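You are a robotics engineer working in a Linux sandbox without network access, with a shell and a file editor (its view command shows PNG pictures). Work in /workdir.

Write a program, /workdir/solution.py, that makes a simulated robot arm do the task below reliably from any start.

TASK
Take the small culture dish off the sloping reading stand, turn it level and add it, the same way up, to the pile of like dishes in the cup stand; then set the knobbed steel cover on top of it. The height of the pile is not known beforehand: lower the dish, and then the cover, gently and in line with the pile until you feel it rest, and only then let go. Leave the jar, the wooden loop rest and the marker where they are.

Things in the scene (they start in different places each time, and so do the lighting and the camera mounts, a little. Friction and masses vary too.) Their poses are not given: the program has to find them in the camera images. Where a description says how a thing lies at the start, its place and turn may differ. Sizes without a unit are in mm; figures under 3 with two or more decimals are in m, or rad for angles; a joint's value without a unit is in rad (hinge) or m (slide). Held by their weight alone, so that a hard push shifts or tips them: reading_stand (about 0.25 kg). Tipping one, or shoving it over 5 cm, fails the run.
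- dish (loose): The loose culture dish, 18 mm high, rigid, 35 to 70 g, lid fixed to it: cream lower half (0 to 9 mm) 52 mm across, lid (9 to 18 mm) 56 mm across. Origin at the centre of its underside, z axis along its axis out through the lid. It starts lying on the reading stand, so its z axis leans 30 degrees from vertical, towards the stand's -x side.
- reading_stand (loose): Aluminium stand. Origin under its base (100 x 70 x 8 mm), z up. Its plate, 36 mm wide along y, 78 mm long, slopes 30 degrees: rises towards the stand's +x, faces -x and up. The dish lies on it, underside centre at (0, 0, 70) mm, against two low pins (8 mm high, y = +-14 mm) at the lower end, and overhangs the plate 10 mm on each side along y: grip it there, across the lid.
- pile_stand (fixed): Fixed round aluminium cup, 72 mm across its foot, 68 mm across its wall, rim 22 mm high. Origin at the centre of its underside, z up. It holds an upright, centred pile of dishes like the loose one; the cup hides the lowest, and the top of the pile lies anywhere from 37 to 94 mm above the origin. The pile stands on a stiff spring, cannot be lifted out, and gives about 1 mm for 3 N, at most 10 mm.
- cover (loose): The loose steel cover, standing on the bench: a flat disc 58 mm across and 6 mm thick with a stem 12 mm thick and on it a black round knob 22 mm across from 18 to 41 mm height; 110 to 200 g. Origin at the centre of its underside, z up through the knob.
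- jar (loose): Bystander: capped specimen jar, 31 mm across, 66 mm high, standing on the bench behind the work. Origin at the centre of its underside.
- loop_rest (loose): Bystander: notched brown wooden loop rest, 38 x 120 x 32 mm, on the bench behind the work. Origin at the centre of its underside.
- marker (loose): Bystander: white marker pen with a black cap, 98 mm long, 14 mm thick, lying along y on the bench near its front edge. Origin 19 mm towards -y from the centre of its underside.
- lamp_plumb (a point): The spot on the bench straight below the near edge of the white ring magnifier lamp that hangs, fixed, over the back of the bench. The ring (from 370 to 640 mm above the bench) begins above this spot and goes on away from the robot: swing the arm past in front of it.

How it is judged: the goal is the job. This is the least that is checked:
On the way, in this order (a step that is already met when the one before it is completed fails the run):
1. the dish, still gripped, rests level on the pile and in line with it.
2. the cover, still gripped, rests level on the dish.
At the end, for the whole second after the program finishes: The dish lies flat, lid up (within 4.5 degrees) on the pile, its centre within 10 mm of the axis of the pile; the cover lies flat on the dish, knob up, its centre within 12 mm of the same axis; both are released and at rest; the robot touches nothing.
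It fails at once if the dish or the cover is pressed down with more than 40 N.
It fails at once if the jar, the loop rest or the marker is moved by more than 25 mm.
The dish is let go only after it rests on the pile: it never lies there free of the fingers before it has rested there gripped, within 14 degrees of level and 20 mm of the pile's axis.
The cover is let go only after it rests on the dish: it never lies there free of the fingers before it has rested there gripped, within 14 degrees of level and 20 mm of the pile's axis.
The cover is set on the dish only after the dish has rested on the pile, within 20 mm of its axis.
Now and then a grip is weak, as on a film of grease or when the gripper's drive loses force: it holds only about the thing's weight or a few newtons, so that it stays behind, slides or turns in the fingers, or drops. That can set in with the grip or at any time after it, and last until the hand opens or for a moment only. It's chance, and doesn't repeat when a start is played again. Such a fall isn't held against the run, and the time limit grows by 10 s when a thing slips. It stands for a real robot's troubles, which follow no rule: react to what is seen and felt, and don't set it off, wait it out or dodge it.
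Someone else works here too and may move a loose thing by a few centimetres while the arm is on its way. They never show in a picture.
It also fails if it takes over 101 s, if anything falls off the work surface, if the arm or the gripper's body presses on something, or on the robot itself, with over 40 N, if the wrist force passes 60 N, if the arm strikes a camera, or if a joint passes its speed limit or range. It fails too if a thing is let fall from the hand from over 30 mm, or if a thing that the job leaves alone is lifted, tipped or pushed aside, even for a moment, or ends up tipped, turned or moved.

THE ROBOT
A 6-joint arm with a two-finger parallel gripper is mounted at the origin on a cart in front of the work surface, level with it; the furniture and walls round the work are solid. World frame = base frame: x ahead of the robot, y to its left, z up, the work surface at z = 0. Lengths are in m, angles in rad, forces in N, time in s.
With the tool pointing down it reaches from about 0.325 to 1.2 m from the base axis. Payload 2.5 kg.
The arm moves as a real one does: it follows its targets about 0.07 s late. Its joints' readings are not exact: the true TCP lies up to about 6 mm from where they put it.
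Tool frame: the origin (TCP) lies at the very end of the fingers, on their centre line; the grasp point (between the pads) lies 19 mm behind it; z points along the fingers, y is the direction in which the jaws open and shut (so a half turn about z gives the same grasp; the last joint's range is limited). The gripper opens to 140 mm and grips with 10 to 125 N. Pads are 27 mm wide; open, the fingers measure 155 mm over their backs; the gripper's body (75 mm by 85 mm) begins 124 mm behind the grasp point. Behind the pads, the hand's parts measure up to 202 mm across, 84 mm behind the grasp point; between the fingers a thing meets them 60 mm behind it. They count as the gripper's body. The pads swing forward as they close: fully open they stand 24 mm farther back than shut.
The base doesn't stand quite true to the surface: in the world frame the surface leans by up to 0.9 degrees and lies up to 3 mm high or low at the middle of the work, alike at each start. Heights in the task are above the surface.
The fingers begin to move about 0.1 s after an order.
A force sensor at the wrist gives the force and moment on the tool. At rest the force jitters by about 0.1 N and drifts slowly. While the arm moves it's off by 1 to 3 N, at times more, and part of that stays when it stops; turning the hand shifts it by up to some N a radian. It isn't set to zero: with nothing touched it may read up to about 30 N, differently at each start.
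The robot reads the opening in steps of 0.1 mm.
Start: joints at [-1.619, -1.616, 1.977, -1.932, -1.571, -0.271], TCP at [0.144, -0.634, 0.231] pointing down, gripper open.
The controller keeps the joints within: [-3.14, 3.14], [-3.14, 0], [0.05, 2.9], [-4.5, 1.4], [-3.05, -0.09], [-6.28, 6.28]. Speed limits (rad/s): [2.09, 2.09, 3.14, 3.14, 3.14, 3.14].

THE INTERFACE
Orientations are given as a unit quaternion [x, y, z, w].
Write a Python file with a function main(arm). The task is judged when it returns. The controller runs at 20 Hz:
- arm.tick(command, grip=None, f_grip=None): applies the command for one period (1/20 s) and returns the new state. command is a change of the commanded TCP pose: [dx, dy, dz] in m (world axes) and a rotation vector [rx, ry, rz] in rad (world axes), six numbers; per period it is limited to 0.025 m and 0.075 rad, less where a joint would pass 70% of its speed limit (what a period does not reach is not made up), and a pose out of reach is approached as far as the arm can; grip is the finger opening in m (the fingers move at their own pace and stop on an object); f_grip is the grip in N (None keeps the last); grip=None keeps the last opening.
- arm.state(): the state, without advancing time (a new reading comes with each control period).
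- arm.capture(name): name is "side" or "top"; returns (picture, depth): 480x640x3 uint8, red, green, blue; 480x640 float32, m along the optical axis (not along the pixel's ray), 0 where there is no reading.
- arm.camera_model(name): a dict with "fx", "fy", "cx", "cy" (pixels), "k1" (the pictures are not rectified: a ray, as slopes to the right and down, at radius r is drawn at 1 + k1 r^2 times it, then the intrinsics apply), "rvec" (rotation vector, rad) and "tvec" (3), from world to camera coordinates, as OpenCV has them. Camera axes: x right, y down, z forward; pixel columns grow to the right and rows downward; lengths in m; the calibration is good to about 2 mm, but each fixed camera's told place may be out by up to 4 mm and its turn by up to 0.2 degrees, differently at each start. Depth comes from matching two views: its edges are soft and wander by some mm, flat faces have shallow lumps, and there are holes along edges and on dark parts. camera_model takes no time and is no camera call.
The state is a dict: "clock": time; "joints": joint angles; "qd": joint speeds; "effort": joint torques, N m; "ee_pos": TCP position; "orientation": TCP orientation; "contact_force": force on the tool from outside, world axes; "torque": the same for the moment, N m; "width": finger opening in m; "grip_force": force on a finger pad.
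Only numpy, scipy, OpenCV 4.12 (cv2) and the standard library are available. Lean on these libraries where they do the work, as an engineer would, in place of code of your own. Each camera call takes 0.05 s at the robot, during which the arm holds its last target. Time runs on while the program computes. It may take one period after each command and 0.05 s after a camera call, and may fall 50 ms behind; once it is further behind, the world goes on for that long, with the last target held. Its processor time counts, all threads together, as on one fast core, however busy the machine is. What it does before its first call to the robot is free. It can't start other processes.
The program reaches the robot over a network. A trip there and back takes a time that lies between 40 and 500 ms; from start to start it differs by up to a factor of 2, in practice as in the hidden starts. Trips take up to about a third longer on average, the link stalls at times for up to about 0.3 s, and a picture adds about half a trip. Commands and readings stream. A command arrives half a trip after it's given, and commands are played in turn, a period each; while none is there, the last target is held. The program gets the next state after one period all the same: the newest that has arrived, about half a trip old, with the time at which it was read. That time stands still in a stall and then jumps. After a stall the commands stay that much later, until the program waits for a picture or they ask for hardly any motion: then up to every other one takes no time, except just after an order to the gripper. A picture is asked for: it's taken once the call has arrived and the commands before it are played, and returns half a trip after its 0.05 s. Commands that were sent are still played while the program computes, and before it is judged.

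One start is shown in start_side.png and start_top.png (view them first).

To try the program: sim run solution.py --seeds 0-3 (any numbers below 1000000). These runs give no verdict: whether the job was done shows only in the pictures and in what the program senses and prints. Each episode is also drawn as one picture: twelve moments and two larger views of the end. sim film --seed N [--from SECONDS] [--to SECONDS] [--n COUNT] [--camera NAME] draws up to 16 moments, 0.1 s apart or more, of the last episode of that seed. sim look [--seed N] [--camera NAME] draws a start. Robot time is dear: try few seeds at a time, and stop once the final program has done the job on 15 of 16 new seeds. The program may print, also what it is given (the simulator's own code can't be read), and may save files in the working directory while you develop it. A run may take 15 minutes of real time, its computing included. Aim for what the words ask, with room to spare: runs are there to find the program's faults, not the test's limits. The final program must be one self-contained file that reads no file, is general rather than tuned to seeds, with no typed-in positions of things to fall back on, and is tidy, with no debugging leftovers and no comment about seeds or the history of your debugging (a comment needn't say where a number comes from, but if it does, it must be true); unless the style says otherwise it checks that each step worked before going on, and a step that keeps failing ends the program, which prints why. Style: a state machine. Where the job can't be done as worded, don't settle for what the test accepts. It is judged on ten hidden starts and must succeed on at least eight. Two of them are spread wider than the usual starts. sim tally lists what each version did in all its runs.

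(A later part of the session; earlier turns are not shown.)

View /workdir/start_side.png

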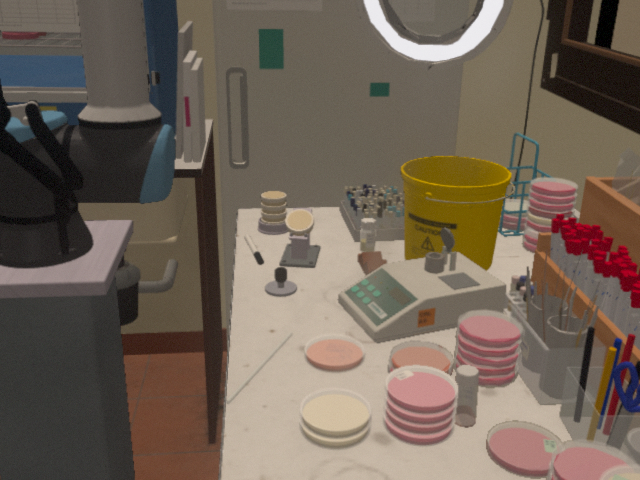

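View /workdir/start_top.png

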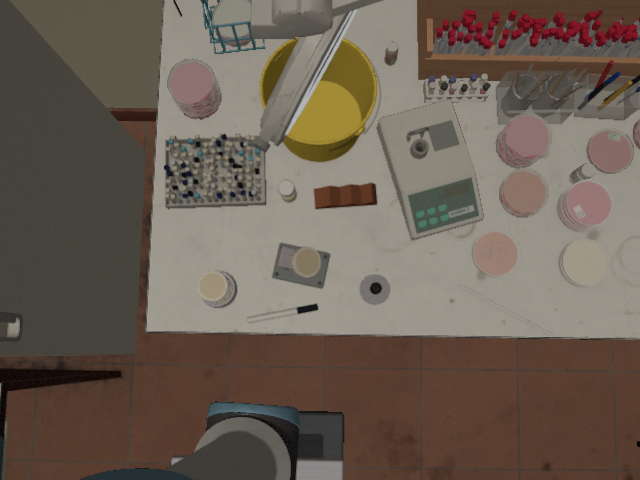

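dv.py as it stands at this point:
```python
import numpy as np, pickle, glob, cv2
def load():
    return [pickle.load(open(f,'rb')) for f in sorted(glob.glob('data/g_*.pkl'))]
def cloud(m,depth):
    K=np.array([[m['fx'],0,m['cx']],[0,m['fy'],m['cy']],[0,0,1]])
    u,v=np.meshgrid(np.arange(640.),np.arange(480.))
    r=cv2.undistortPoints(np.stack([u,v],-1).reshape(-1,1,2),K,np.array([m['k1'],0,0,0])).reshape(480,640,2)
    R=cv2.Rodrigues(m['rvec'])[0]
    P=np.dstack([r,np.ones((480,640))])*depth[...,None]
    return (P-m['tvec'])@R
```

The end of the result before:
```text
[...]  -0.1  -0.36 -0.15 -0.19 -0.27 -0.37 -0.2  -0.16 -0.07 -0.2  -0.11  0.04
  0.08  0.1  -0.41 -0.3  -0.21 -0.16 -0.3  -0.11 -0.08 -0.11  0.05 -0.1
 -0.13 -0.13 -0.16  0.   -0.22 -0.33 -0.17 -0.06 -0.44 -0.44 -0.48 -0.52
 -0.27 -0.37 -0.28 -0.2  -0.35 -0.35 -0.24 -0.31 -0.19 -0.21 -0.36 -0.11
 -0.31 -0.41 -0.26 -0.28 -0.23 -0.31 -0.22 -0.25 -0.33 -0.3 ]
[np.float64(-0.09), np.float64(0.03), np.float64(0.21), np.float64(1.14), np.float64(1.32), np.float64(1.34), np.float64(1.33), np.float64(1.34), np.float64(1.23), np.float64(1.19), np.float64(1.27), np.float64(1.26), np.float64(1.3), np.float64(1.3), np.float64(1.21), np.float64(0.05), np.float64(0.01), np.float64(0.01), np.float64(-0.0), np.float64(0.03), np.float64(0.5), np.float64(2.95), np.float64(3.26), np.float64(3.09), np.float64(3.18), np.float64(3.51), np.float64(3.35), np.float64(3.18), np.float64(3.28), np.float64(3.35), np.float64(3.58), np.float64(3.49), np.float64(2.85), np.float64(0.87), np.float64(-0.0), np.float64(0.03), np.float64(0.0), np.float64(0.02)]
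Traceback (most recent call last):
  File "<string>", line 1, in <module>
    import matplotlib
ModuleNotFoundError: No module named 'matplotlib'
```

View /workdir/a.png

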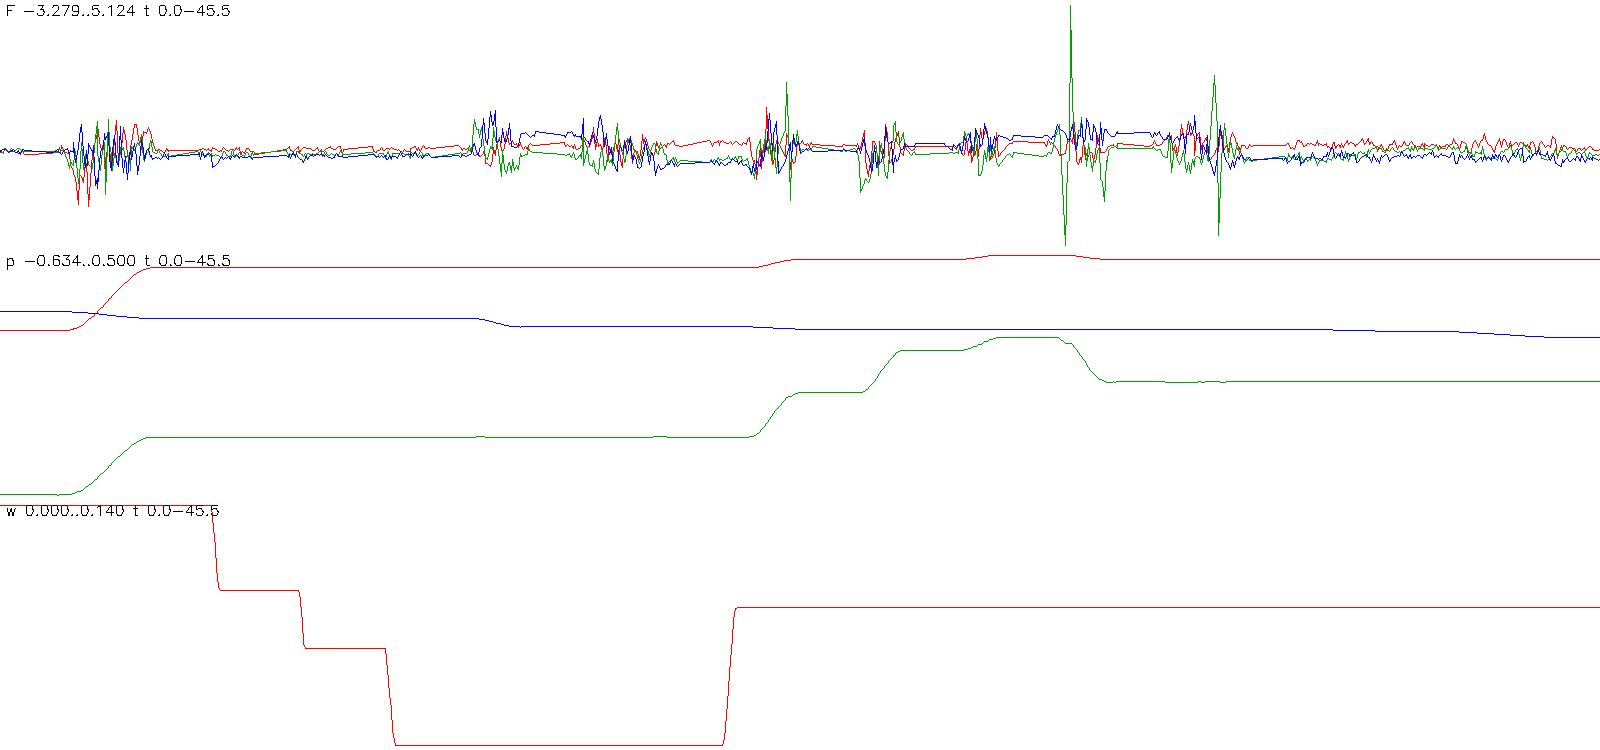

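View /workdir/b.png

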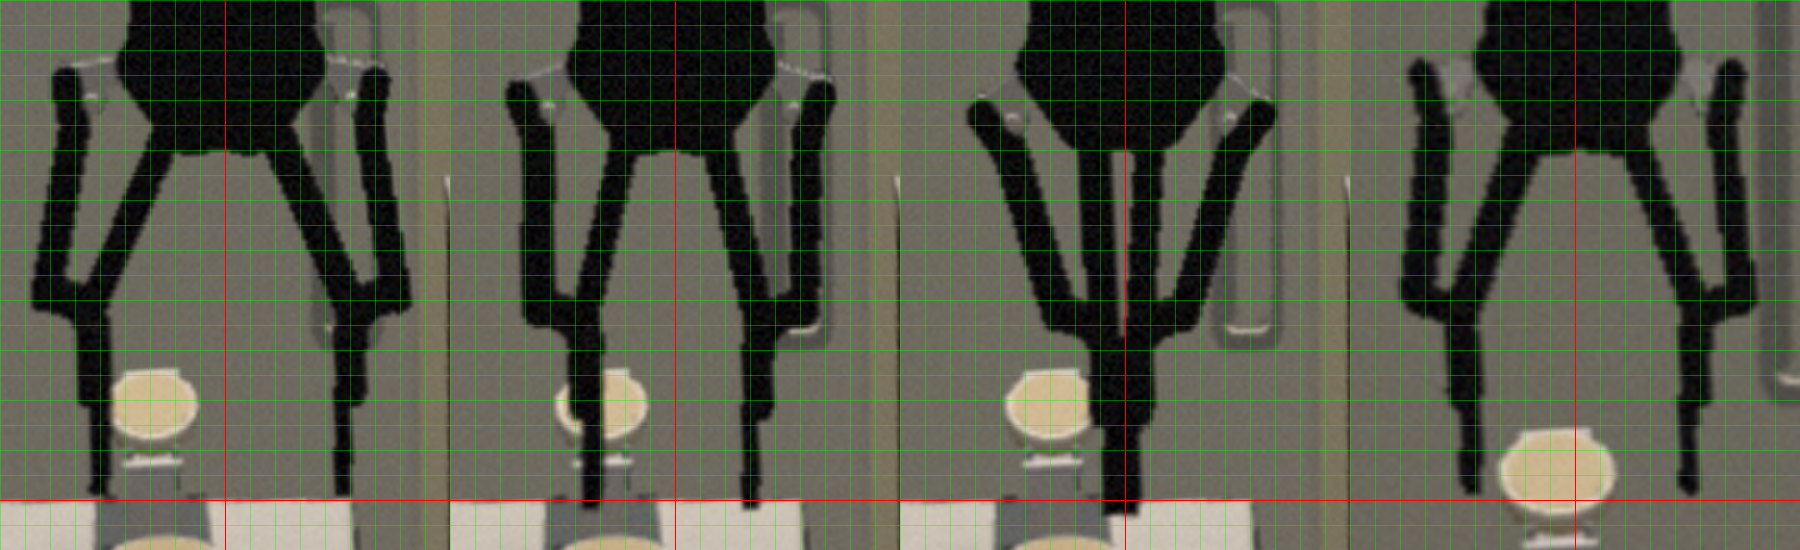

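```bash
cd /workdir; cat > p1.py <<'E'
"""Put the culture dish from the reading stand on the pile, then the steel cover on the dish.

The program is a state machine (class Job). Things are detected in the top camera's depth
and located by fitting their outlines in both pictures, after both cameras have been
registered to the arm by a look at the fingertips. Things are set down by touch.
"""
from collections import namedtuple
from enum import Enum, auto

import cv2
import numpy as np
from scipy import ndimage
from scipy.optimize import least_squares
from scipy.spatial.transform import Rotation

UP = np.array([0.0, 0.0, 1.0])
DEG = np.pi / 180

# The things, in m.
DISH_HEIGHT = 0.018
LID_RADIUS = 0.028
TINT_RADIUS = 0.0245            # the tinted disc inside the lid's pale rim
STAND_SLOPE = 30 * DEG
PILE_HEIGHTS = (0.037, 0.094)
COVER_RADIUS = 0.029
COVER_THICKNESS = 0.006
KNOB_RADIUS = 0.011
KNOB_SPAN = (0.018, 0.041)

# The hand, in m.
PAD_WIDTH = 0.027
PAD_THICKNESS = 0.0075
WRIST_BEHIND_TCP = 0.36


# ---------------------------------------------------------------- geometry

def unit(v):
    return v / np.linalg.norm(v, axis=-1, keepdims=True)


def angle_between(a, b):
    return np.arccos(np.clip(unit(a) @ unit(b), -1.0, 1.0))


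class Pose(namedtuple("Pose", "p R")):
    """A position and a rotation matrix."""

    @classmethod
    def facing(cls, p, z_axis, y_hint):
        z = unit(np.asarray(z_axis, float))
        x = unit(np.cross(y_hint, z))
        return cls(np.asarray(p, float), np.column_stack([x, np.cross(z, x), z]))

    @property
    def axis(self):
        return self.R[:, 2]

    def to_world(self, points):
        return np.asarray(points) @ self.R.T + self.p

    def to_local(self, points):
        return (np.asarray(points) - self.p) @ self.R

    def __matmul__(self, other):
        return Pose(self.to_world(other.p), self.R @ other.R)

    def inverse(self):
        return Pose(-self.p @ self.R, self.R.T)

    def shifted(self, offset):
        return Pose(self.p + offset, self.R)

    def nudged(self, step):
        """This pose moved by a translation and a rotation vector, both in its own axes."""
        return self @ Pose(step[:3], cv2.Rodrigues(step[3:])[0])


def upright(p, axis):
    """Pose of a round thing; its y axis is horizontal if it leans, else near world x."""
    leans = angle_between(axis, UP) > 5 * DEG
    return Pose.facing(p, axis, np.cross(axis, UP) if leans else [-1.0, 0.0, 0.0])


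def pad_setback(opening):
    """How far the fingertips stand behind the TCP: each swings on a 0.1 m link."""
    shut = -0.049
    return 0.1 * (np.sqrt(1 - shut ** 2) - np.sqrt(1 - (shut + opening / 0.2) ** 2))


def fit_plane(points, tolerance):
    """Robust plane z = a x + b y + c through points; returns (a, b, c)."""
    design = np.column_stack([points[:, :2], np.ones(len(points))])
    start = [0.0, 0.0, np.median(points[:, 2])]
    return least_squares(lambda c: design @ c - points[:, 2], start, jac=lambda c: design.copy(),
                         loss="cauchy", f_scale=tolerance).x


def plane_normal(plane):
    return unit(np.array([-plane[0], -plane[1], 1.0]))


def height_over(plane, points):
    return points[..., 2] - points[..., :2] @ plane[:2] - plane[2]


# ---------------------------------------------------------------- cameras

class Camera:
    def __init__(self, model):
        self.K = np.array([[model["fx"], 0, model["cx"]], [0, model["fy"], model["cy"]], [0, 0, 1]])
        self.distortion = np.array([model["k1"], 0.0, 0.0, 0.0])
        self.rvec = np.array(model["rvec"], float)
        self.tvec = np.array(model["tvec"], float)
        self.R = cv2.Rodrigues(self.rvec)[0]
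        self.depth_scale = 1.0
        pixels = np.dstack(np.meshgrid(np.arange(640.0), np.arange(480.0)))
        slopes = cv2.undistortPoints(pixels.reshape(-1, 1, 2), self.K, self.distortion)
        self.rays = np.dstack([slopes.reshape(480, 640, 2), np.ones((480, 640))]) @ self.R

    @property
    def position(self):
        return -self.tvec @ self.R

    def project(self, points):
        flat = np.asarray(points, float).reshape(-1, 3)
        pixels = cv2.projectPoints(flat, self.rvec, self.tvec, self.K, self.distortion)[0]
        return pixels.reshape(np.shape(points)[:-1] + (2,))

    def depth_of(self, points):
        return points @ self.R[2] + self.tvec[2]


class View:
    """One or more captures of a still scene by one camera, averaged."""

    def __init__(self, camera, captures):
        self.camera = camera
        self.picture = np.mean([picture for picture, _ in captures], axis=0, dtype=np.float32)
        depths = np.array([depth for _, depth in captures])
        self.depth = depths.sum(0) / np.maximum((depths > 0).sum(0), 1).astype(np.float32)
        self.valid = self.depth > 0

    def points(self):
        """The world point of each pixel."""
        depth = self.depth * self.camera.depth_scale
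        return self.camera.position + self.camera.rays * depth[..., None]

    def solid_points(self):
        """World points without those that float between surfaces at depth edges."""
        window = np.ones((3, 3), np.uint8)
        smooth = cv2.morphologyEx(self.depth, cv2.MORPH_GRADIENT, window) < 0.03
        return self.points()[smooth & self.valid]

    def colours(self, pixels):
        return cv2.remap(self.picture, pixels.astype(np.float32), None, cv2.INTER_CUBIC)

    def hides(self, points):
        """For each point, whether it is out of the picture or well behind something."""
        pixels = self.camera.project(points)
        inside = np.all((pixels > 4) & (pixels < [635, 475]), axis=-1)
        depth = cv2.remap(self.depth, pixels[None].astype(np.float32), None, cv2.INTER_NEAREST)[0]
        gap = self.camera.depth_of(points) - depth * self.camera.depth_scale
        return ~inside | ((depth > 0) & (gap > 0.06))


# ---------------------------------------------------------------- outlines
# An outline is a list of Edges in the thing's own frame, made for an eye at a given place.

Edge = namedtuple("Edge", "points tangents outwards contrast")


def tint_drop(inner, outer):
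    """Edge strength where yellow gives way to grey or white; 1 is a just usable edge."""
    def tint(colour):
        warm = colour[..., :2].mean(-1)
        return (warm - colour[..., 2]) / (warm + 30)
    return (tint(inner) - tint(outer)) / 0.01


def brightening(inner, outer):
    return (outer - inner).mean(-1) / 6


def colour_change(inner, outer):
    return np.linalg.norm(outer - inner, axis=-1) / 7


def circle(radius, heights, angles, contrast):
    radial = np.column_stack([np.cos(angles), np.sin(angles), np.zeros(len(angles))])
    points = radius * radial + np.multiply.outer(heights, UP)
    return Edge(points, np.cross(UP, radial), radial, contrast)


def line(start, end, outward, count, contrast):
    points = np.linspace(start, end, count)
    return Edge(points, np.tile(unit(points[-1] - points[0]), (count, 1)),
                np.tile(outward, (count, 1)), contrast)


def dish_outline(eye):
    """The tinted disc in the lid."""
    return [circle(TINT_RADIUS, DISH_HEIGHT, np.arange(0, 360, 7.5) * DEG, tint_drop)]


def disc_outline(eye):
    """The cover's disc: the far half of its top edge, the near half of its bottom edge."""
    angles = np.arange(0, 360, 7.5) * DEG
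    near = np.cos(angles - np.arctan2(eye[1], eye[0])) > 0
    return [circle(COVER_RADIUS, np.where(near, 0.0, COVER_THICKNESS), angles, colour_change)]


def cover_outline(eye):
    """The cover's disc and its black knob."""
    low, high = KNOB_SPAN[0] + 0.002, KNOB_SPAN[1] - 0.002
    angles = np.arange(0, 360, 15) * DEG
    near = np.cos(angles - np.arctan2(eye[1], eye[0])) > 0
    edges = disc_outline(eye) + [circle(KNOB_RADIUS, np.where(near, low, high), angles, brightening)]
    for flank in np.outer([-1, 1], unit(np.cross(UP, eye))):
        foot = KNOB_RADIUS * flank
        edges.append(line(foot + low * UP, foot + high * UP, flank, 6, brightening))
    return edges


def fingertip_outline(eye):
    """The tip of the shut fingers, in the tool frame, for an eye behind it and off to +-x."""
    half = PAD_WIDTH / 2
    front = np.sign(eye[0]) * half
    edges = [line([front, -0.004, 0], [front, 0.004, 0], UP, 12, brightening)]
    for side in (-1, 1):
        y = side * PAD_THICKNESS
        edges.append(line([front, y, -0.022], [front, y, -0.003], [0, side, 0], 12, brightening))
    return edges


Fit = namedtuple("Fit", "pose seen match")


class Tracer:
    """An outline as one view shows it."""

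    def __init__(self, outline, pose, view):
        self.view = view
        edges = outline(pose.to_local(view.camera.position))
        self.local, tangents, outwards = (np.vstack([e[i] for e in edges]) for i in range(3))
        ends = np.cumsum([len(e.points) for e in edges])
        self.parts = [(slice(end - len(e.points), end), e.contrast) for e, end in zip(edges, ends)]
        self.pixels = self.project(pose)
        along, out = (view.camera.project(pose.to_world(self.local + 1e-3 * step)) - self.pixels
                      for step in (tangents, outwards))
        normals = unit(along[:, ::-1] * [1, -1])
        self.normals = normals * np.sign(np.sum(normals * out, axis=1, keepdims=True))
        self.visible = ~view.hides(pose.to_world(self.local))

    def project(self, pose):
        return self.view.camera.project(pose.to_world(self.local))

    def strength(self, pixels):
        """Edge strength at pixels, an array of (outline point, trial, 2)."""
        step = 0.6 * self.normals[:, None]
        inner, outer = self.view.colours(pixels - step), self.view.colours(pixels + step)
        return np.vstack([contrast(inner[part], outer[part]) for part, contrast in self.parts])

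    def score(self, poses):
        """How well the picture bears out the outline at each of the poses."""
        points = np.stack([pose.to_world(self.local) for pose in poses], axis=1)
        strength = self.strength(self.view.camera.project(points))[self.visible]
        return (np.sign(strength) * np.log1p(np.abs(strength))).sum(0)

    def snap(self, reach):
        """Find the edge within reach pixels of each outline point."""
        offsets = np.arange(-reach, reach + 0.01, 0.125)
        strength = self.strength(self.pixels[:, None] + offsets[:, None] * self.normals[:, None])
        best = np.argmax(strength * (1 - 0.3 * (offsets / reach) ** 2), axis=1)
        rows = np.arange(len(best))
        nearby = np.abs(offsets - offsets[best, None]) <= 0.5
        best = np.argmax(np.where(nearby, strength, -np.inf), axis=1)
        self.found = self.visible & (strength[rows, best] > 1) & (np.abs(offsets[best]) < reach)
        self.edge = self.pixels + offsets[best, None] * self.normals

    def misses(self, pose):
        """Distances in pixels from the outline at a pose to the edges found."""
        return np.sum((self.project(pose) - self.edge) * self.normals, axis=1)[self.found]


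def best_pose(outline, poses, views):
    """Of several nearby poses, the one that the pictures bear out best."""
    middle = poses[len(poses) // 2]
    return poses[np.argmax(sum(Tracer(outline, middle, view).score(poses) for view in views))]


def fit_outline(outline, guess, views, doubt):
    """Fit a thing's pose to the pictures.

    doubt is the expected error of the guess: three lengths and three angles in its own axes.
    The result tells how much of the outline is in view (1 for each full view) and what share
    of that lies on an edge.
    """
    doubt = np.asarray(doubt, float)
    step = np.zeros(6)
    for reach in (3.0, 2.0, 1.5):
        tracers = [Tracer(outline, guess.nudged(step * doubt), view) for view in views]
        for tracer in tracers:
            tracer.snap(reach)

        def residuals(trial):
            pose = guess.nudged(trial * doubt)
            return np.concatenate([t.misses(pose) / 0.5 for t in tracers] + [trial])

        step = least_squares(residuals, step, loss="soft_l1", ftol=1e-4, max_nfev=12).x
    pose = guess.nudged(step * doubt)
    visible = sum(t.visible.sum() for t in tracers)
    matched = sum(np.sum(np.abs(t.misses(pose)) < 0.7) for t in tracers)
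    return Fit(pose, sum(t.visible.mean() for t in tracers), matched / max(visible, 1))


# ---------------------------------------------------------------- detection in the top view

def find_bench(view):
    """The bench's plane, from the points near z = 0 within the arm's easy reach."""
    points = view.points()[::4, ::4][view.valid[::4, ::4]]
    reach = np.linalg.norm(points[:, :2], axis=1)
    return fit_plane(points[(np.abs(points[:, 2]) < 0.025) & (reach > 0.4) & (reach < 0.7)], 0.002)


def ring_offsets(radius, count=24):
    angles = np.arange(count) * 2 * np.pi / count
    return np.round(radius * np.array([np.sin(angles), np.cos(angles)])).astype(int)


class Relief:
    """The top view as a map of heights over the bench."""

    def __init__(self, view, bench):
        self.view = view
        self.points = view.points()
        self.raw = height_over(bench, self.points)
        weight = view.valid.astype(np.float32)
        total = cv2.GaussianBlur(self.raw.astype(np.float32) * weight, (0, 0), 1.2)
        self.height = total / np.maximum(cv2.GaussianBlur(weight, (0, 0), 1.2), 1e-6)
        bench_points = view.camera.position + view.camera.rays * view.camera.depth_of(np.zeros(3))
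        self.in_reach = np.linalg.norm(bench_points[..., :2], axis=-1) < 0.8
        self.in_reach &= cv2.erode(np.ones_like(weight), np.ones((61, 61)), borderValue=0) > 0

    def ring(self, image, rows, columns, radius):
        """Values of an image on rings of a radius in m around pixels: (pixel, angle)."""
        depth = self.view.camera.position[2] - self.height[rows, columns]
        pixels = radius * self.view.camera.K[0, 0] / depth
        angles = np.arange(0, 360, 15) * DEG
        down, right = np.outer(pixels, np.sin(angles)), np.outer(pixels, np.cos(angles))
        where = [rows[:, None] + down, columns[:, None] + right]
        return ndimage.map_coordinates(image, where, order=0, mode="nearest")

    def peaks(self, rows, columns):
        """The middle pixel of each cluster of pixels."""
        mask = np.zeros(self.height.shape, np.uint8)
        mask[rows, columns] = 1
        centres = cv2.connectedComponentsWithStats(cv2.dilate(mask, np.ones((5, 5))))[3][1:]
        return [(int(round(row)), int(round(column))) for column, row in centres]

    def lids(self):
        """Rough poses of dishes: flat raised patches of a lid's size that fall off around."""
        rows, columns = np.nonzero(self.in_reach & (self.height > 0.011) & (self.height < 0.25))
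        keep = (rows + columns) % 2 == 0
        rows, columns = rows[keep], columns[keep]
        angles = np.arange(0, 360, 15) * DEG
        waves = np.array([np.sin(angles), np.cos(angles)])
        middle = self.height[rows, columns, None]
        inner = self.ring(self.height, rows, columns, 0.017) - middle
        slope = (inner @ waves.T / 12) @ waves
        flat = (np.abs(inner - slope).max(1) < 0.006) & (np.abs(slope).max(1) < 0.022)
        rows, columns, middle, slope = rows[flat], columns[flat], middle[flat], slope[flat]
        outer = self.ring(self.height, rows, columns, 0.036) - middle - slope * 36 / 17
        raised = (outer < -0.009).mean(1) > 0.62
        return [self.lid_at(*peak) for peak in self.peaks(rows[raised], columns[raised])]

    def lid_at(self, row, column):
        window = np.s_[row - 25:row + 26, column - 25:column + 26]
        points = self.points[window][self.view.valid[window]]
        centre = np.median(self.points[row - 2:row + 3, column - 2:column + 3], axis=(0, 1))
        for _ in range(3):
            distance = np.linalg.norm(points - centre, axis=1)
            plane = fit_plane(points[distance < 0.021], 0.004)
            on_lid = (np.abs(height_over(plane, points)) < 0.007) & (distance < 0.034)
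            centre = points[on_lid].mean(0)
            centre[2] -= height_over(plane, centre)
        axis = plane_normal(plane)
        return upright(centre - DISH_HEIGHT * axis, axis)

    def knobs(self):
        """Rough places of knob tops: dark raised spots with a lighter, lower disc around."""
        grey = cv2.GaussianBlur(self.view.picture.mean(-1), (0, 0), 1.0)
        dark = cv2.blur(grey, (7, 7)) < 0.8 * cv2.blur(grey, (29, 29))
        rows, columns = np.nonzero(self.in_reach & dark & (self.height > -0.01) & (self.height < 0.2))
        knob = self.ring(grey, rows, columns, 0.007).max(1)
        disc = np.percentile(self.ring(grey, rows, columns, 0.019), 20, axis=1)
        round_spot = knob < 0.8 * disc
        found = []
        for row, column in self.peaks(rows[round_spot], columns[round_spot]):
            around = self.ring(self.height, np.array([row]), np.array([column]), 0.022)
            disc_height = np.median(around)
            window = np.s_[row - 3:row + 4, column - 3:column + 4]
            readings = self.raw[window][self.view.valid[window]]
            if readings.size > 5 and not 0.018 < np.median(readings) - disc_height < 0.05:
                continue
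            found.append((row, column, disc_height - COVER_THICKNESS))
        return found
E
cat > t1.py <<'E'
from dv import load
from p1 import *
import time,pickle
np.set_printoptions(precision=1,suppress=True,linewidth=200)
for k,d in enumerate(load()):
    cams={n:Camera(d[n+'_m']) for n in('top','side')}
    t=time.process_time()
    V={n:View(cams[n],d[n][:2]) for n in cams}
    b=find_bench(V['top']); r=Relief(V['top'],b); t1=time.process_time()
    L=r.lids();t2=time.process_time(); Kn=r.knobs();t3=time.process_time()
    print(k,'times',np.round([t1-t,t2-t1,t3-t2],3)*1e3,Kn)
    for l in L:
        f=fit_outline(dish_outline,l,[V['top']],[.004]*3+[.05,.05,0])
        ray=unit(cams['top'].position-l.p)
        g=best_pose(dish_outline,[f.pose.shifted([a,0,z]) for a in np.arange(-.01,.0101,.002) for z in np.arange(-.012,.0121,.002)],[V['side']])
        s=fit_outline(dish_outline,g,[V['side']],[.004]*3+[.05,.05,0])
        az=lambda p:(round(angle_between(p.axis,plane_normal(b))/DEG,1),round(np.arctan2(p.axis[1],p.axis[0])/DEG))
        print('   ',l.p*1e3,'h %.1f'%(height_over(b,l.p)*1e3),az(l),'top',(f.pose.p-l.p)*1e3,az(f.pose),'%.2f %.2f'%f[1:],'side',(s.pose.p-f.pose.p)*1e3,az(s.pose),'%.2f %.2f'%s[1:])
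o=pickle.load(open('data/e1.pkl','rb'))
for tag,st,c in o['shots'][4:7]:
  for n in('top','side'):
    cam=Camera(o['m'][n]);v=View(cam,[c[n]]);P=Pose(st['ee_pos'],Rotation.from_quat(st['orientation']).as_matrix())
    g=np.arange(-.014,.0141,.002)
    G=best_pose(fingertip_outline,[P.shifted(a*cam.R[0]+b*cam.R[1]) for a in g for b in g],[v])
    f=fit_outline(fingertip_outline,G,[v],[.01]*3+[0]*3)
    print(tag,n,cam.R@(f.pose.p-P.p)*1e3,f[1:],P.to_local(cam.position))
E
python3 t1.py
```

```text
0 times [396. 245.  87.] [(247, 372, np.float32(-0.0011792127))]
    [ 609.2 -302.4   25. ] h 26.7 (np.float64(21.9), -160) top [ 2.2 -1.2 -0.1] (np.float64(25.5), -156) 1.00 0.10 side [ 9.7 -1.9 -1.3] (np.float64(23.7), 177) 1.00 0.29
    [510.4 152.3  74.2] h 71.1 (np.float64(29.1), -103) top [ -0.2   3.2 -13.7] (np.float64(37.3), -96) 1.00 0.94 side [-5.8  3.6 12.1] (np.float64(27.0), -95) 1.00 0.92
    [ 486.9 -108.9   69.5] h 68.9 (np.float64(3.2), 156) top [ -0.   -0.8 -47.7] (np.float64(5.5), 18) 1.00 1.00 side [-7.3 -0.4 10.3] (np.float64(7.8), 69) 1.00 0.62
1 times [191. 163.  95.] [(136, 192, np.float32(0.014813115)), (183, 286, np.float32(-0.0051072035)), (274, 439, np.float32(-0.00024751294))]
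    [ 657.4 -484.    15.9] h 13.0 (np.float64(2.4), -69) top [ 1.1  5.1 -0.2] (np.float64(2.1), -92) 1.00 0.12 side [ -8.2  -1.2 -13. ] (np.float64(5.1), -169) 1.00 0.40
    [ 649.4 -488.    16. ] h 13.1 (np.float64(4.2), -67) top [ 1.   1.1 -0.1] (np.float64(4.1), -63) 1.00 0.04 side [ 3.8 -0.9 -8.1] (np.float64(5.6), -159) 1.00 0.38
    [523.3  40.9  79.9] h 71.1 (np.float64(28.6), -121) top [-3.  -0.  -2.2] (np.float64(33.2), -102) 1.00 0.71 side [-1.8  3.3 -2. ] (np.float64(29.1), -128) 1.00 0.94
    [506.  -89.2  48.9] h 41.5 (np.float64(7.1), -63) top [  0.9   1.2 -25.7] (np.float64(13.5), -57) 1.00 0.98 side [-5.9 -1.6 -5.6] (np.float64(8.5), -79) 1.00 0.71
2 times [115. 129.  58.] [(127, 184, np.float32(0.0087363785)), (261, 438, np.float32(-0.0015251278))]
    [ 651.5 -283.7   46.8] h 47.7 (np.float64(15.9), -162) top [-4.1  4.8 -0.2] (np.float64(16.0), -171) 1.00 0.19 side [-2.6 -0.3  3.8] (np.float64(10.0), -163) 1.00 0.42
    [ 630.2 -113.     1.3] h 0.2 (np.float64(33.8), 108) top [8.1 1.7 0.2] (np.float64(39.1), 133) 1.00 0.27 side [16.2  1.6 -6. ] (np.float64(45.7), 130) 0.77 0.68
    [ 602.8 -298.8   24.3] h 25.4 (np.float64(26.9), -163) top [ 2.1 -0.3 -0.4] (np.float64(29.3), -165) 1.00 0.12 side [ -8.5  -0.8 -10.5] (np.float64(26.5), -151) 1.00 0.52
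    [511.9 -54.1  73.1] h 71.2 (np.float64(29.5), -103) top [  0.8  -0.7 -11.2] (np.float64(36.1), -103) 1.00 0.92 side [5.5 5.  4.7] (np.float64(27.2), -108) 1.00 0.92
    [503.4  99.5  41.3] h 37.5 (np.float64(0.7), -35) top [  1.3   2.7 -21.5] (np.float64(9.4), 77) 1.00 1.00 side [ 0.9 -0.5 -3.7] (np.float64(13.6), 38) 0.40 0.84
3 times [110. 231.  51.] [(284, 432, np.float32(-0.0019631665))]
    [ 649.9 -491.    14.8] h 12.6 (np.float64(1.5), -13) top [-0.8  5.9 -0.6] (np.float64(0.9), -32) 1.00 0.25 side [  9.2  -1.9 -12.4] (np.float64(4.2), -153) 1.00 0.38
    [ 622.  -181.4   11.3] h 6.7 (np.float64(21.9), 114) top [-1.1  0.8 -1. ] (np.float64(23.8), 106) 1.00 0.38 side [-1.6 -1.5 -4.6] (np.float64(16.2), 107) 1.00 0.54
    [ 602.7 -142.4    8.5] h 3.6 (np.float64(30.7), 107) top [ 4.  -6.2  2.4] (np.float64(46.4), 106) 1.00 0.38 side [-0.8 -0.3 -5.8] (np.float64(37.5), 104) 1.00 0.69
    [ 607.9 -306.4   29. ] h 25.3 (np.float64(29.2), -164) top [ 1.8  2.5 -1.2] (np.float64(31.8), -161) 1.00 0.10 side [-14.1  -1.7 -12.5] (np.float64(31.9), -152) 1.00 0.40
    [541.5  22.1  49.7] h 43.3 (np.float64(1.4), -43) top [  2.6   0.4 -25.8] (np.float64(9.2), 51) 1.00 1.00 side [-2.1  1.2 -1.6] (np.float64(11.7), 63) 1.00 0.56
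    [ 459.7 -130.7   76.2] h 70.3 (np.float64(23.2), -90) top [-3.4 -4.  32. ] (np.float64(3.5), -111) 1.00 0.83 side [-6.  -0.8  5.4] (np.float64(3.8), 160) 1.00 0.52
4 times [ 89. 109.  64.] [(150, 185, np.float32(0.013091468)), (288, 383, np.float32(8.122716e-05))]
    [ 581.7 -138.2   39.3] h 42.5 (np.float64(2.2), 122) top [  1.5  -1.3 -21.4] (np.float64(9.1), 8) 1.00 0.98 side [ -5.   -1.9 -14.3] (np.float64(12.7), 55) 0.88 0.69
    [ 603.2 -300.    19.7] h 24.8 (np.float64(27.0), -170) top [ 3.2  2.6 -0.2] (np.float64(27.9), -168) 1.00 0.15 side [ 5.4 -1.1  9.5] (np.float64(29.9), 179) 1.00 0.44
    [500.8 141.3  71.2] h 71.2 (np.float64(29.0), -136) top [  2.4   3.  -15.6] (np.float64(36.4), -138) 1.00 1.00 side [-1.4  3.4 14.6] (np.float64(29.7), -139) 1.00 0.98
5 times [70. 87. 52.] [(283, 425, np.float32(-0.0016829167))]
    [ 603.5 -298.6   23.2] h 24.2 (np.float64(26.2), -163) top [-1.3  6.3 -2.3] (np.float64(26.4), -154) 1.00 0.19 side [-11.   -2.8  -5.6] (np.float64(23.5), -151) 1.00 0.42
    [ 504.4 -208.3   70. ] h 69.9 (np.float64(23.9), -126) top [-3.1  0.9 -2.9] (np.float64(30.2), -103) 1.00 0.65 side [-0.8  7.8  2.5] (np.float64(27.4), -118) 1.00 0.96
    [447.6  70.2  47.9] h 45.3 (np.float64(1.3), -118) top [  1.2   2.5 -22.3] (np.float64(10.1), 76) 1.00 1.00 side [-5.1  0.9  4.4] (np.float64(10.0), 79) 0.98 0.68
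6 times [ 90. 151.  50.] [(129, 194, np.float32(0.014758735)), (292, 379, np.float32(-0.0014231019))]
    [ 645.  -179.1    7.1] h 5.4 (np.float64(21.8), -77) top [-6.9 -0.9 -0.5] (np.float64(27.7), -27) 1.00 0.42 side [-9.2  0.6 15.5] (np.float64(31.9), -41) 0.69 0.70
    [ 633.8 -127.5    4.8] h 2.7 (np.float64(37.0), 113) top [-2.  -5.7 -3.6] (np.float64(40.1), 79) 1.00 0.29 side [6.  0.4 6.6] (np.float64(42.1), 87) 1.00 0.56
    [ 646.1 -491.6    9.9] h 10.6 (np.float64(4.2), 57) top [-5.7  0.1 -0.2] (np.float64(4.0), 52) 1.00 0.23 side [ 9.9 -0.2  0.5] (np.float64(2.4), -16) 1.00 0.38
    [ 607.  -302.1   27.9] h 27.2 (np.float64(25.6), -163) top [ 0.7  3.2 -0.4] (np.float64(26.1), -164) 1.00 0.06 side [-12.9  -2.7  -6.6] (np.float64(26.5), -165) 1.00 0.54
    [ 525.6 -144.7   22.7] h 20.8 (np.float64(3.3), -110) top [ -1.2  -0.4 -25.2] (np.float64(10.5), -19) 1.00 1.00 side [-1.9 -2.9 10.1] (np.float64(5.7), 35) 1.00 0.65
    [511.7   7.9  74.2] h 71.1 (np.float64(31.2), -107) top [-0.1 -0.5 -8.6] (np.float64(36.9), -108) 1.00 0.94 side [4.  4.3 9.2] (np.float64(27.8), -115) 1.00 0.94
7 times [ 81. 162.  80.] [(129, 176, np.float32(0.023009066)), (131, 278, np.float32(0.056628045)), (250, 390, np.float32(-0.002034801))]
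    [ 759.3 -247.9   52.7] h 50.4 (np.float64(2.7), -40) top [-8.7 -0.7  1.5] (np.float64(2.2), 69) 1.00 0.04 side [-0.5  0.9 15.3] (np.float64(4.1), 12) 0.96 0.46
    [ 611.8 -121.4    9.8] h 6.4 (np.float64(31.9), 77) top [ 2.2 -4.1 -1.2] (np.float64(36.8), 78) 1.00 0.40 side [-9.8  1.   3.6] (np.float64(31.0), 77) 1.00 0.52
    [526.1 -55.1  76.4] h 72.3 (np.float64(29.1), -117) top [  0.9  -0.8 -11.5] (np.float64(35.8), -117) 1.00 0.98 side [-1.8  4.3  7.6] (np.float64(28.1), -126) 1.00 0.98
    [462.7  57.5  39. ] h 34.0 (np.float64(3.9), 48) top [  1.    2.1 -18.4] (np.float64(10.9), 70) 1.00 0.98 side [-0.5 -0.1 -0.4] (np.float64(9.3), 95) 1.00 0.58
8 times [60. 73. 52.] [(143, 187, np.float32(0.008166004)), (291, 410, np.float32(6.551016e-05))]
    [ 516.1 -164.2   34.6] h 29.5 (np.float64(4.2), 28) top [  0.5  -2.5 -20.7] (np.float64(11.2), 8) 1.00 1.00 side [-4.6 -0.8 -9.4] (np.float64(7.5), 5) 1.00 0.69
    [475.6  55.1  78.5] h 71.7 (np.float64(29.5), -102) top [-3.1 -8.2 25.5] (np.float64(12.9), -105) 1.00 0.50 side [ 3.4 -1.2  2.2] (np.float64(8.5), -80) 1.00 0.44
9 times [ 79. 194.  58.] [(265, 406, np.float32(-0.0016424097))]
    [ 677.1 -164.8   12.7] h 3.5 (np.float64(12.1), 132) top [-7.1 -4.  -1.1] (np.float64(28.3), 67) 1.00 0.40 side [-10.3   0.1  10. ] (np.float64(35.3), 57) 1.00 0.44
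    [ 655.7 -286.2   55.2] h 46.9 (np.float64(17.8), -166) top [-1.2 -1.7 -0.1] (np.float64(17.9), -165) 1.00 0.12 side [-5.8  0.9 14. ] (np.float64(18.9), -171) 1.00 0.29
    [ 648.  -487.7   18.6] h 11.9 (np.float64(2.2), -25) top [-0.3  5.9 -0.6] (np.float64(2.2), -29) 1.00 0.23 side [-0.2 -0.5 -7.3] (np.float64(3.4), -105) 1.00 0.40
    [ 606.1 -301.9   32. ] h 23.7 (np.float64(25.5), -165) top [4.7 4.2 0.9] (np.float64(25.0), -166) 1.00 0.08 side [9.5 1.1 3.3] (np.float64(28.0), -161) 1.00 0.38
    [521.9  59.8  30.4] h 19.1 (np.float64(3.4), 87) top [  1.8  -0.3 -19.4] (np.float64(11.5), 80) 1.00 1.00 side [-1.1 -0.8 -9.6] (np.float64(17.4), 136) 0.52 0.80
    [485.9 -94.   80.3] h 70.1 (np.float64(27.6), -88) top [  0.2  -1.4 -10.9] (np.float64(35.5), -85) 1.00 0.94 side [-8.7  6.5 -0.2] (np.float64(26.3), -82) 1.00 0.96
10 times [ 89. 110.  96.] [(270, 397, np.float32(-0.00035742065))]
    [ 606.8 -298.3   28.4] h 26.1 (np.float64(26.3), -164) top [ 1.   0.8 -0.5] (np.float64(29.2), -163) 1.00 0.06 side [-6.5 -0.1 11.2] (np.float64(25.7), -161) 1.00 0.33
    [ 529.3 -453.1   -3. ] h -3.4 (np.float64(2.5), 26) top [-2.1 -3.3 -0.3] (np.float64(2.7), -158) 1.00 0.23 side [ 5.4 -1.3 12.9] (np.float64(4.4), 135) 1.00 0.38
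    [ 498.7 -178.9   56.1] h 52.2 (np.float64(3.0), 174) top [-3.4  1.5 -3. ] (np.float64(13.4), -17) 1.00 0.75 side [1.9 3.5 2.6] (np.float64(1.1), 32) 1.00 0.98
    [464.7  82.5  79.3] h 72.0 (np.float64(32.2), -97) top [  0.3   0.8 -10.6] (np.float64(38.0), -96) 1.00 0.90 side [-2.5  3.7  8.1] (np.float64(28.4), -98) 1.00 0.85
11 times [ 69. 139.  99.] [(198, 283, np.float32(-0.0063908966)), (288, 402, np.float32(-0.00097305514))]
    [ 645.  -488.     9.8] h 11.5 (np.float64(2.1), 120) top [-0.8  3.9 -0.6] (np.float64(2.1), 140) 1.00 0.25 side [ 4.3 -0.6 -3.6] (np.float64(12.6), 178) 0.92 0.55
    [ 637.9 -498.3    9.5] h 11.3 (np.float64(3.9), -161) top [-4.8 -0.8 -0.2] (np.float64(3.6), 168) 1.00 0.21 side [11.5  0.2  3.5] (np.float64(13.1), -167) 0.88 0.64
    [ 609.9 -334.6   25.7] h 25.9 (np.float64(23.8), -157) top [ 2.3 -1.  -0.8] (np.float64(25.4), -148) 1.00 0.23 side [-9.6  1.2  3.3] (np.float64(22.0), -146) 1.00 0.33
    [493.9  30.3  75.5] h 72.0 (np.float64(33.8), -136) top [ -0.3   0.2 -10.5] (np.float64(37.7), -135) 1.00 0.92 side [ 1.9  2.9 11. ] (np.float64(28.3), -139) 1.00 0.98
    [ 472.3 -125.    58.4] h 56.1 (np.float64(2.9), -90) top [  1.1  -0.3 -33.8] (np.float64(10.4), -23) 1.00 0.98 side [ -3.  -0. -11.] (np.float64(12.1), -50) 1.00 0.56
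a0 top [-14. -14.   0.] (np.float64(0.0), np.float64(0.0)) [-0.2  0.1 -1.2]
a0 side [1.  1.1 1.7] (np.float64(1.0), np.float64(1.0)) [ 1.   0.  -0.3]
tilt-y top [-3.2 -3.5  2.2] (np.float64(1.0), np.float64(0.9444444444444444)) [-0.9  0.1 -0.9]
tilt-y side [ 1.4 -0.2  4.4] (np.float64(1.0), np.float64(1.0)) [ 0.6  0.  -0.9]
tilt+y top [-4.7 -2.2  4.9] (np.float64(1.0), np.float64(1.0)) [ 0.4  0.1 -1.2]
tilt+y side [0.4 5.7 3.3] (np.float64(1.0), np.float64(1.0)) [1.  0.  0.2]
```

```bash
cd /workdir; cat > t2.py <<'E'
from dv import load
from p1 import *
import p1
np.set_printoptions(precision=1,suppress=True,linewidth=200)
ims=[];ims2=[]
for k,d in enumerate(load()):
    cams={n:Camera(d[n+'_m']) for n in('top','side')}
    V={n:View(cams[n],d[n]) for n in cams}
    b=find_bench(V['top']); r=Relief(V['top'],b)
    L=[l for l in r.lids() if l.p[0]<.59 and l.p[1]>-.4]
    for l in L:
        if angle_between(l.axis,UP)<.2:
            l=upright(l.p,plane_normal(b))
            f=fit_outline(dish_outline,l,[V['top']],[.004]*2+[0]*4)
            rr=np.arange(.019,.033,.001);a=np.arange(0,6.28,.1)
            P=f.pose.to_world(np.stack([np.outer(rr,np.cos(a)),np.outer(rr,np.sin(a)),np.full((len(rr),len(a)),.018)],-1))
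            c=V['top'].colours(cams['top'].project(P)).mean(1)
            print(k,c[:,:2].mean(1)-c[:,2],c.mean(1).astype(int))
        if k in(0,5,6,10):
          for n in V:
            uv=cams[n].project(l.to_world([0,0,.012]))
            im=cv2.getRectSubPix(V[n].picture[...,::-1].copy(),(44,44),tuple(np.round(uv)+.5));ims.append(cv2.resize(im,None,fx=8,fy=8,interpolation=cv2.INTER_NEAREST))
    if k in (0,5,6,10):
      row,col,h=r.knobs()[-1];p=r.points[row,col]
      for n in V:
            uv=cams[n].project(np.array([p[0],p[1],.02]))
            im=cv2.getRectSubPix(V[n].picture[...,::-1].copy(),(44,44),tuple(np.round(uv)+.5));ims.append(cv2.resize(im,None,fx=8,fy=8,interpolation=cv2.INTER_NEAREST))
cv2.imwrite('a.png',np.vstack([np.hstack(ims[i:i+6]) for i in range(0,24,6)])*1.15)
E
python3 t2.py
```

View /workdir/a.png

```text
0 [27.6 27.9 27.9 26.3 22.6 18.4 15.6 14.2 13.3 11.5  9.9  9.3  9.2  9.   8.7] [143 143 143 145 149 155 159 157 149 139 133 134 137 140 144]
1 [31.  30.9 29.7 27.2 23.4 19.4 16.  13.3 10.7  8.5  6.6  5.1  3.9  3.1  2.4] [146 146 147 149 153 157 158 154 146 136 129 127 128 132 135]
2 [34.3 34.6 34.6 32.7 28.6 24.  20.9 19.3 17.8 15.4 13.2 12.1 12.  11.9 11.6] [135 135 135 136 140 145 149 147 138 127 122 122 125 127 127]
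3 [25.2 25.4 25.3 23.5 19.7 15.6 12.7 11.2 10.1  8.3  6.5  5.7  5.7  5.8  5.7] [153 153 153 155 159 164 168 164 153 141 133 134 137 139 139]
4 [16.1 16.3 16.2 14.3  9.9  4.6  0.9 -0.1  0.6  1.4  1.7  1.4  1.2  1.2  1.2] [143 142 142 143 144 146 148 145 137 126 119 118 120 121 122]
5 [ 9.8 10.1 10.   8.4  4.8  0.7 -2.  -2.3 -1.2 -0.2 -0.1 -0.6 -0.9 -1.1 -1.3] [147 147 147 147 148 150 151 148 138 127 120 119 122 123 124]
6 [ 8.7  8.9  8.7  7.6  5.1  2.1  0.1 -0.2  0.5  0.9  0.1 -1.2 -1.8 -1.6 -1.1] [144 144 144 144 145 147 147 143 132 119 111 113 119 122 123]
7 [8.1 8.2 8.1 7.1 5.2 3.  1.6 1.2 1.3 1.3 1.  0.8 0.7 0.6 0.5] [148 148 148 148 148 150 150 146 135 123 115 116 118 121 123]
8 [26.2 26.5 26.2 23.2 17.  10.2  5.5  4.2  4.6  4.3  2.8  1.3  0.5 -0.1 -0.9] [147 146 146 147 149 152 154 150 142 131 125 126 129 132 134]
9 [ 8.8  9.   8.8  7.3  4.4  1.3 -0.7 -1.  -0.3  0.3  0.4  0.1 -0.1 -0.3 -0.3] [151 151 151 151 152 154 154 148 135 122 115 117 122 126 128]
10 [29.8 29.5 28.5 26.3 23.2 19.4 16.1 13.4 11.5 10.1  9.   7.9  6.8  6.   5.7] [150 151 151 153 156 159 159 156 149 143 139 137 136 138 139]
11 [27.8 28.  27.9 26.3 22.4 18.1 15.2 13.5 11.7  9.   6.5  5.2  4.7  4.3  4.1] [131 130 130 132 137 143 147 145 137 126 118 118 121 126 129]
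[ WARN:0@9.258] global loadsave.cpp:1063 imwrite_ Unsupported depth image for selected encoder is fallbacked to CV_8U.
```

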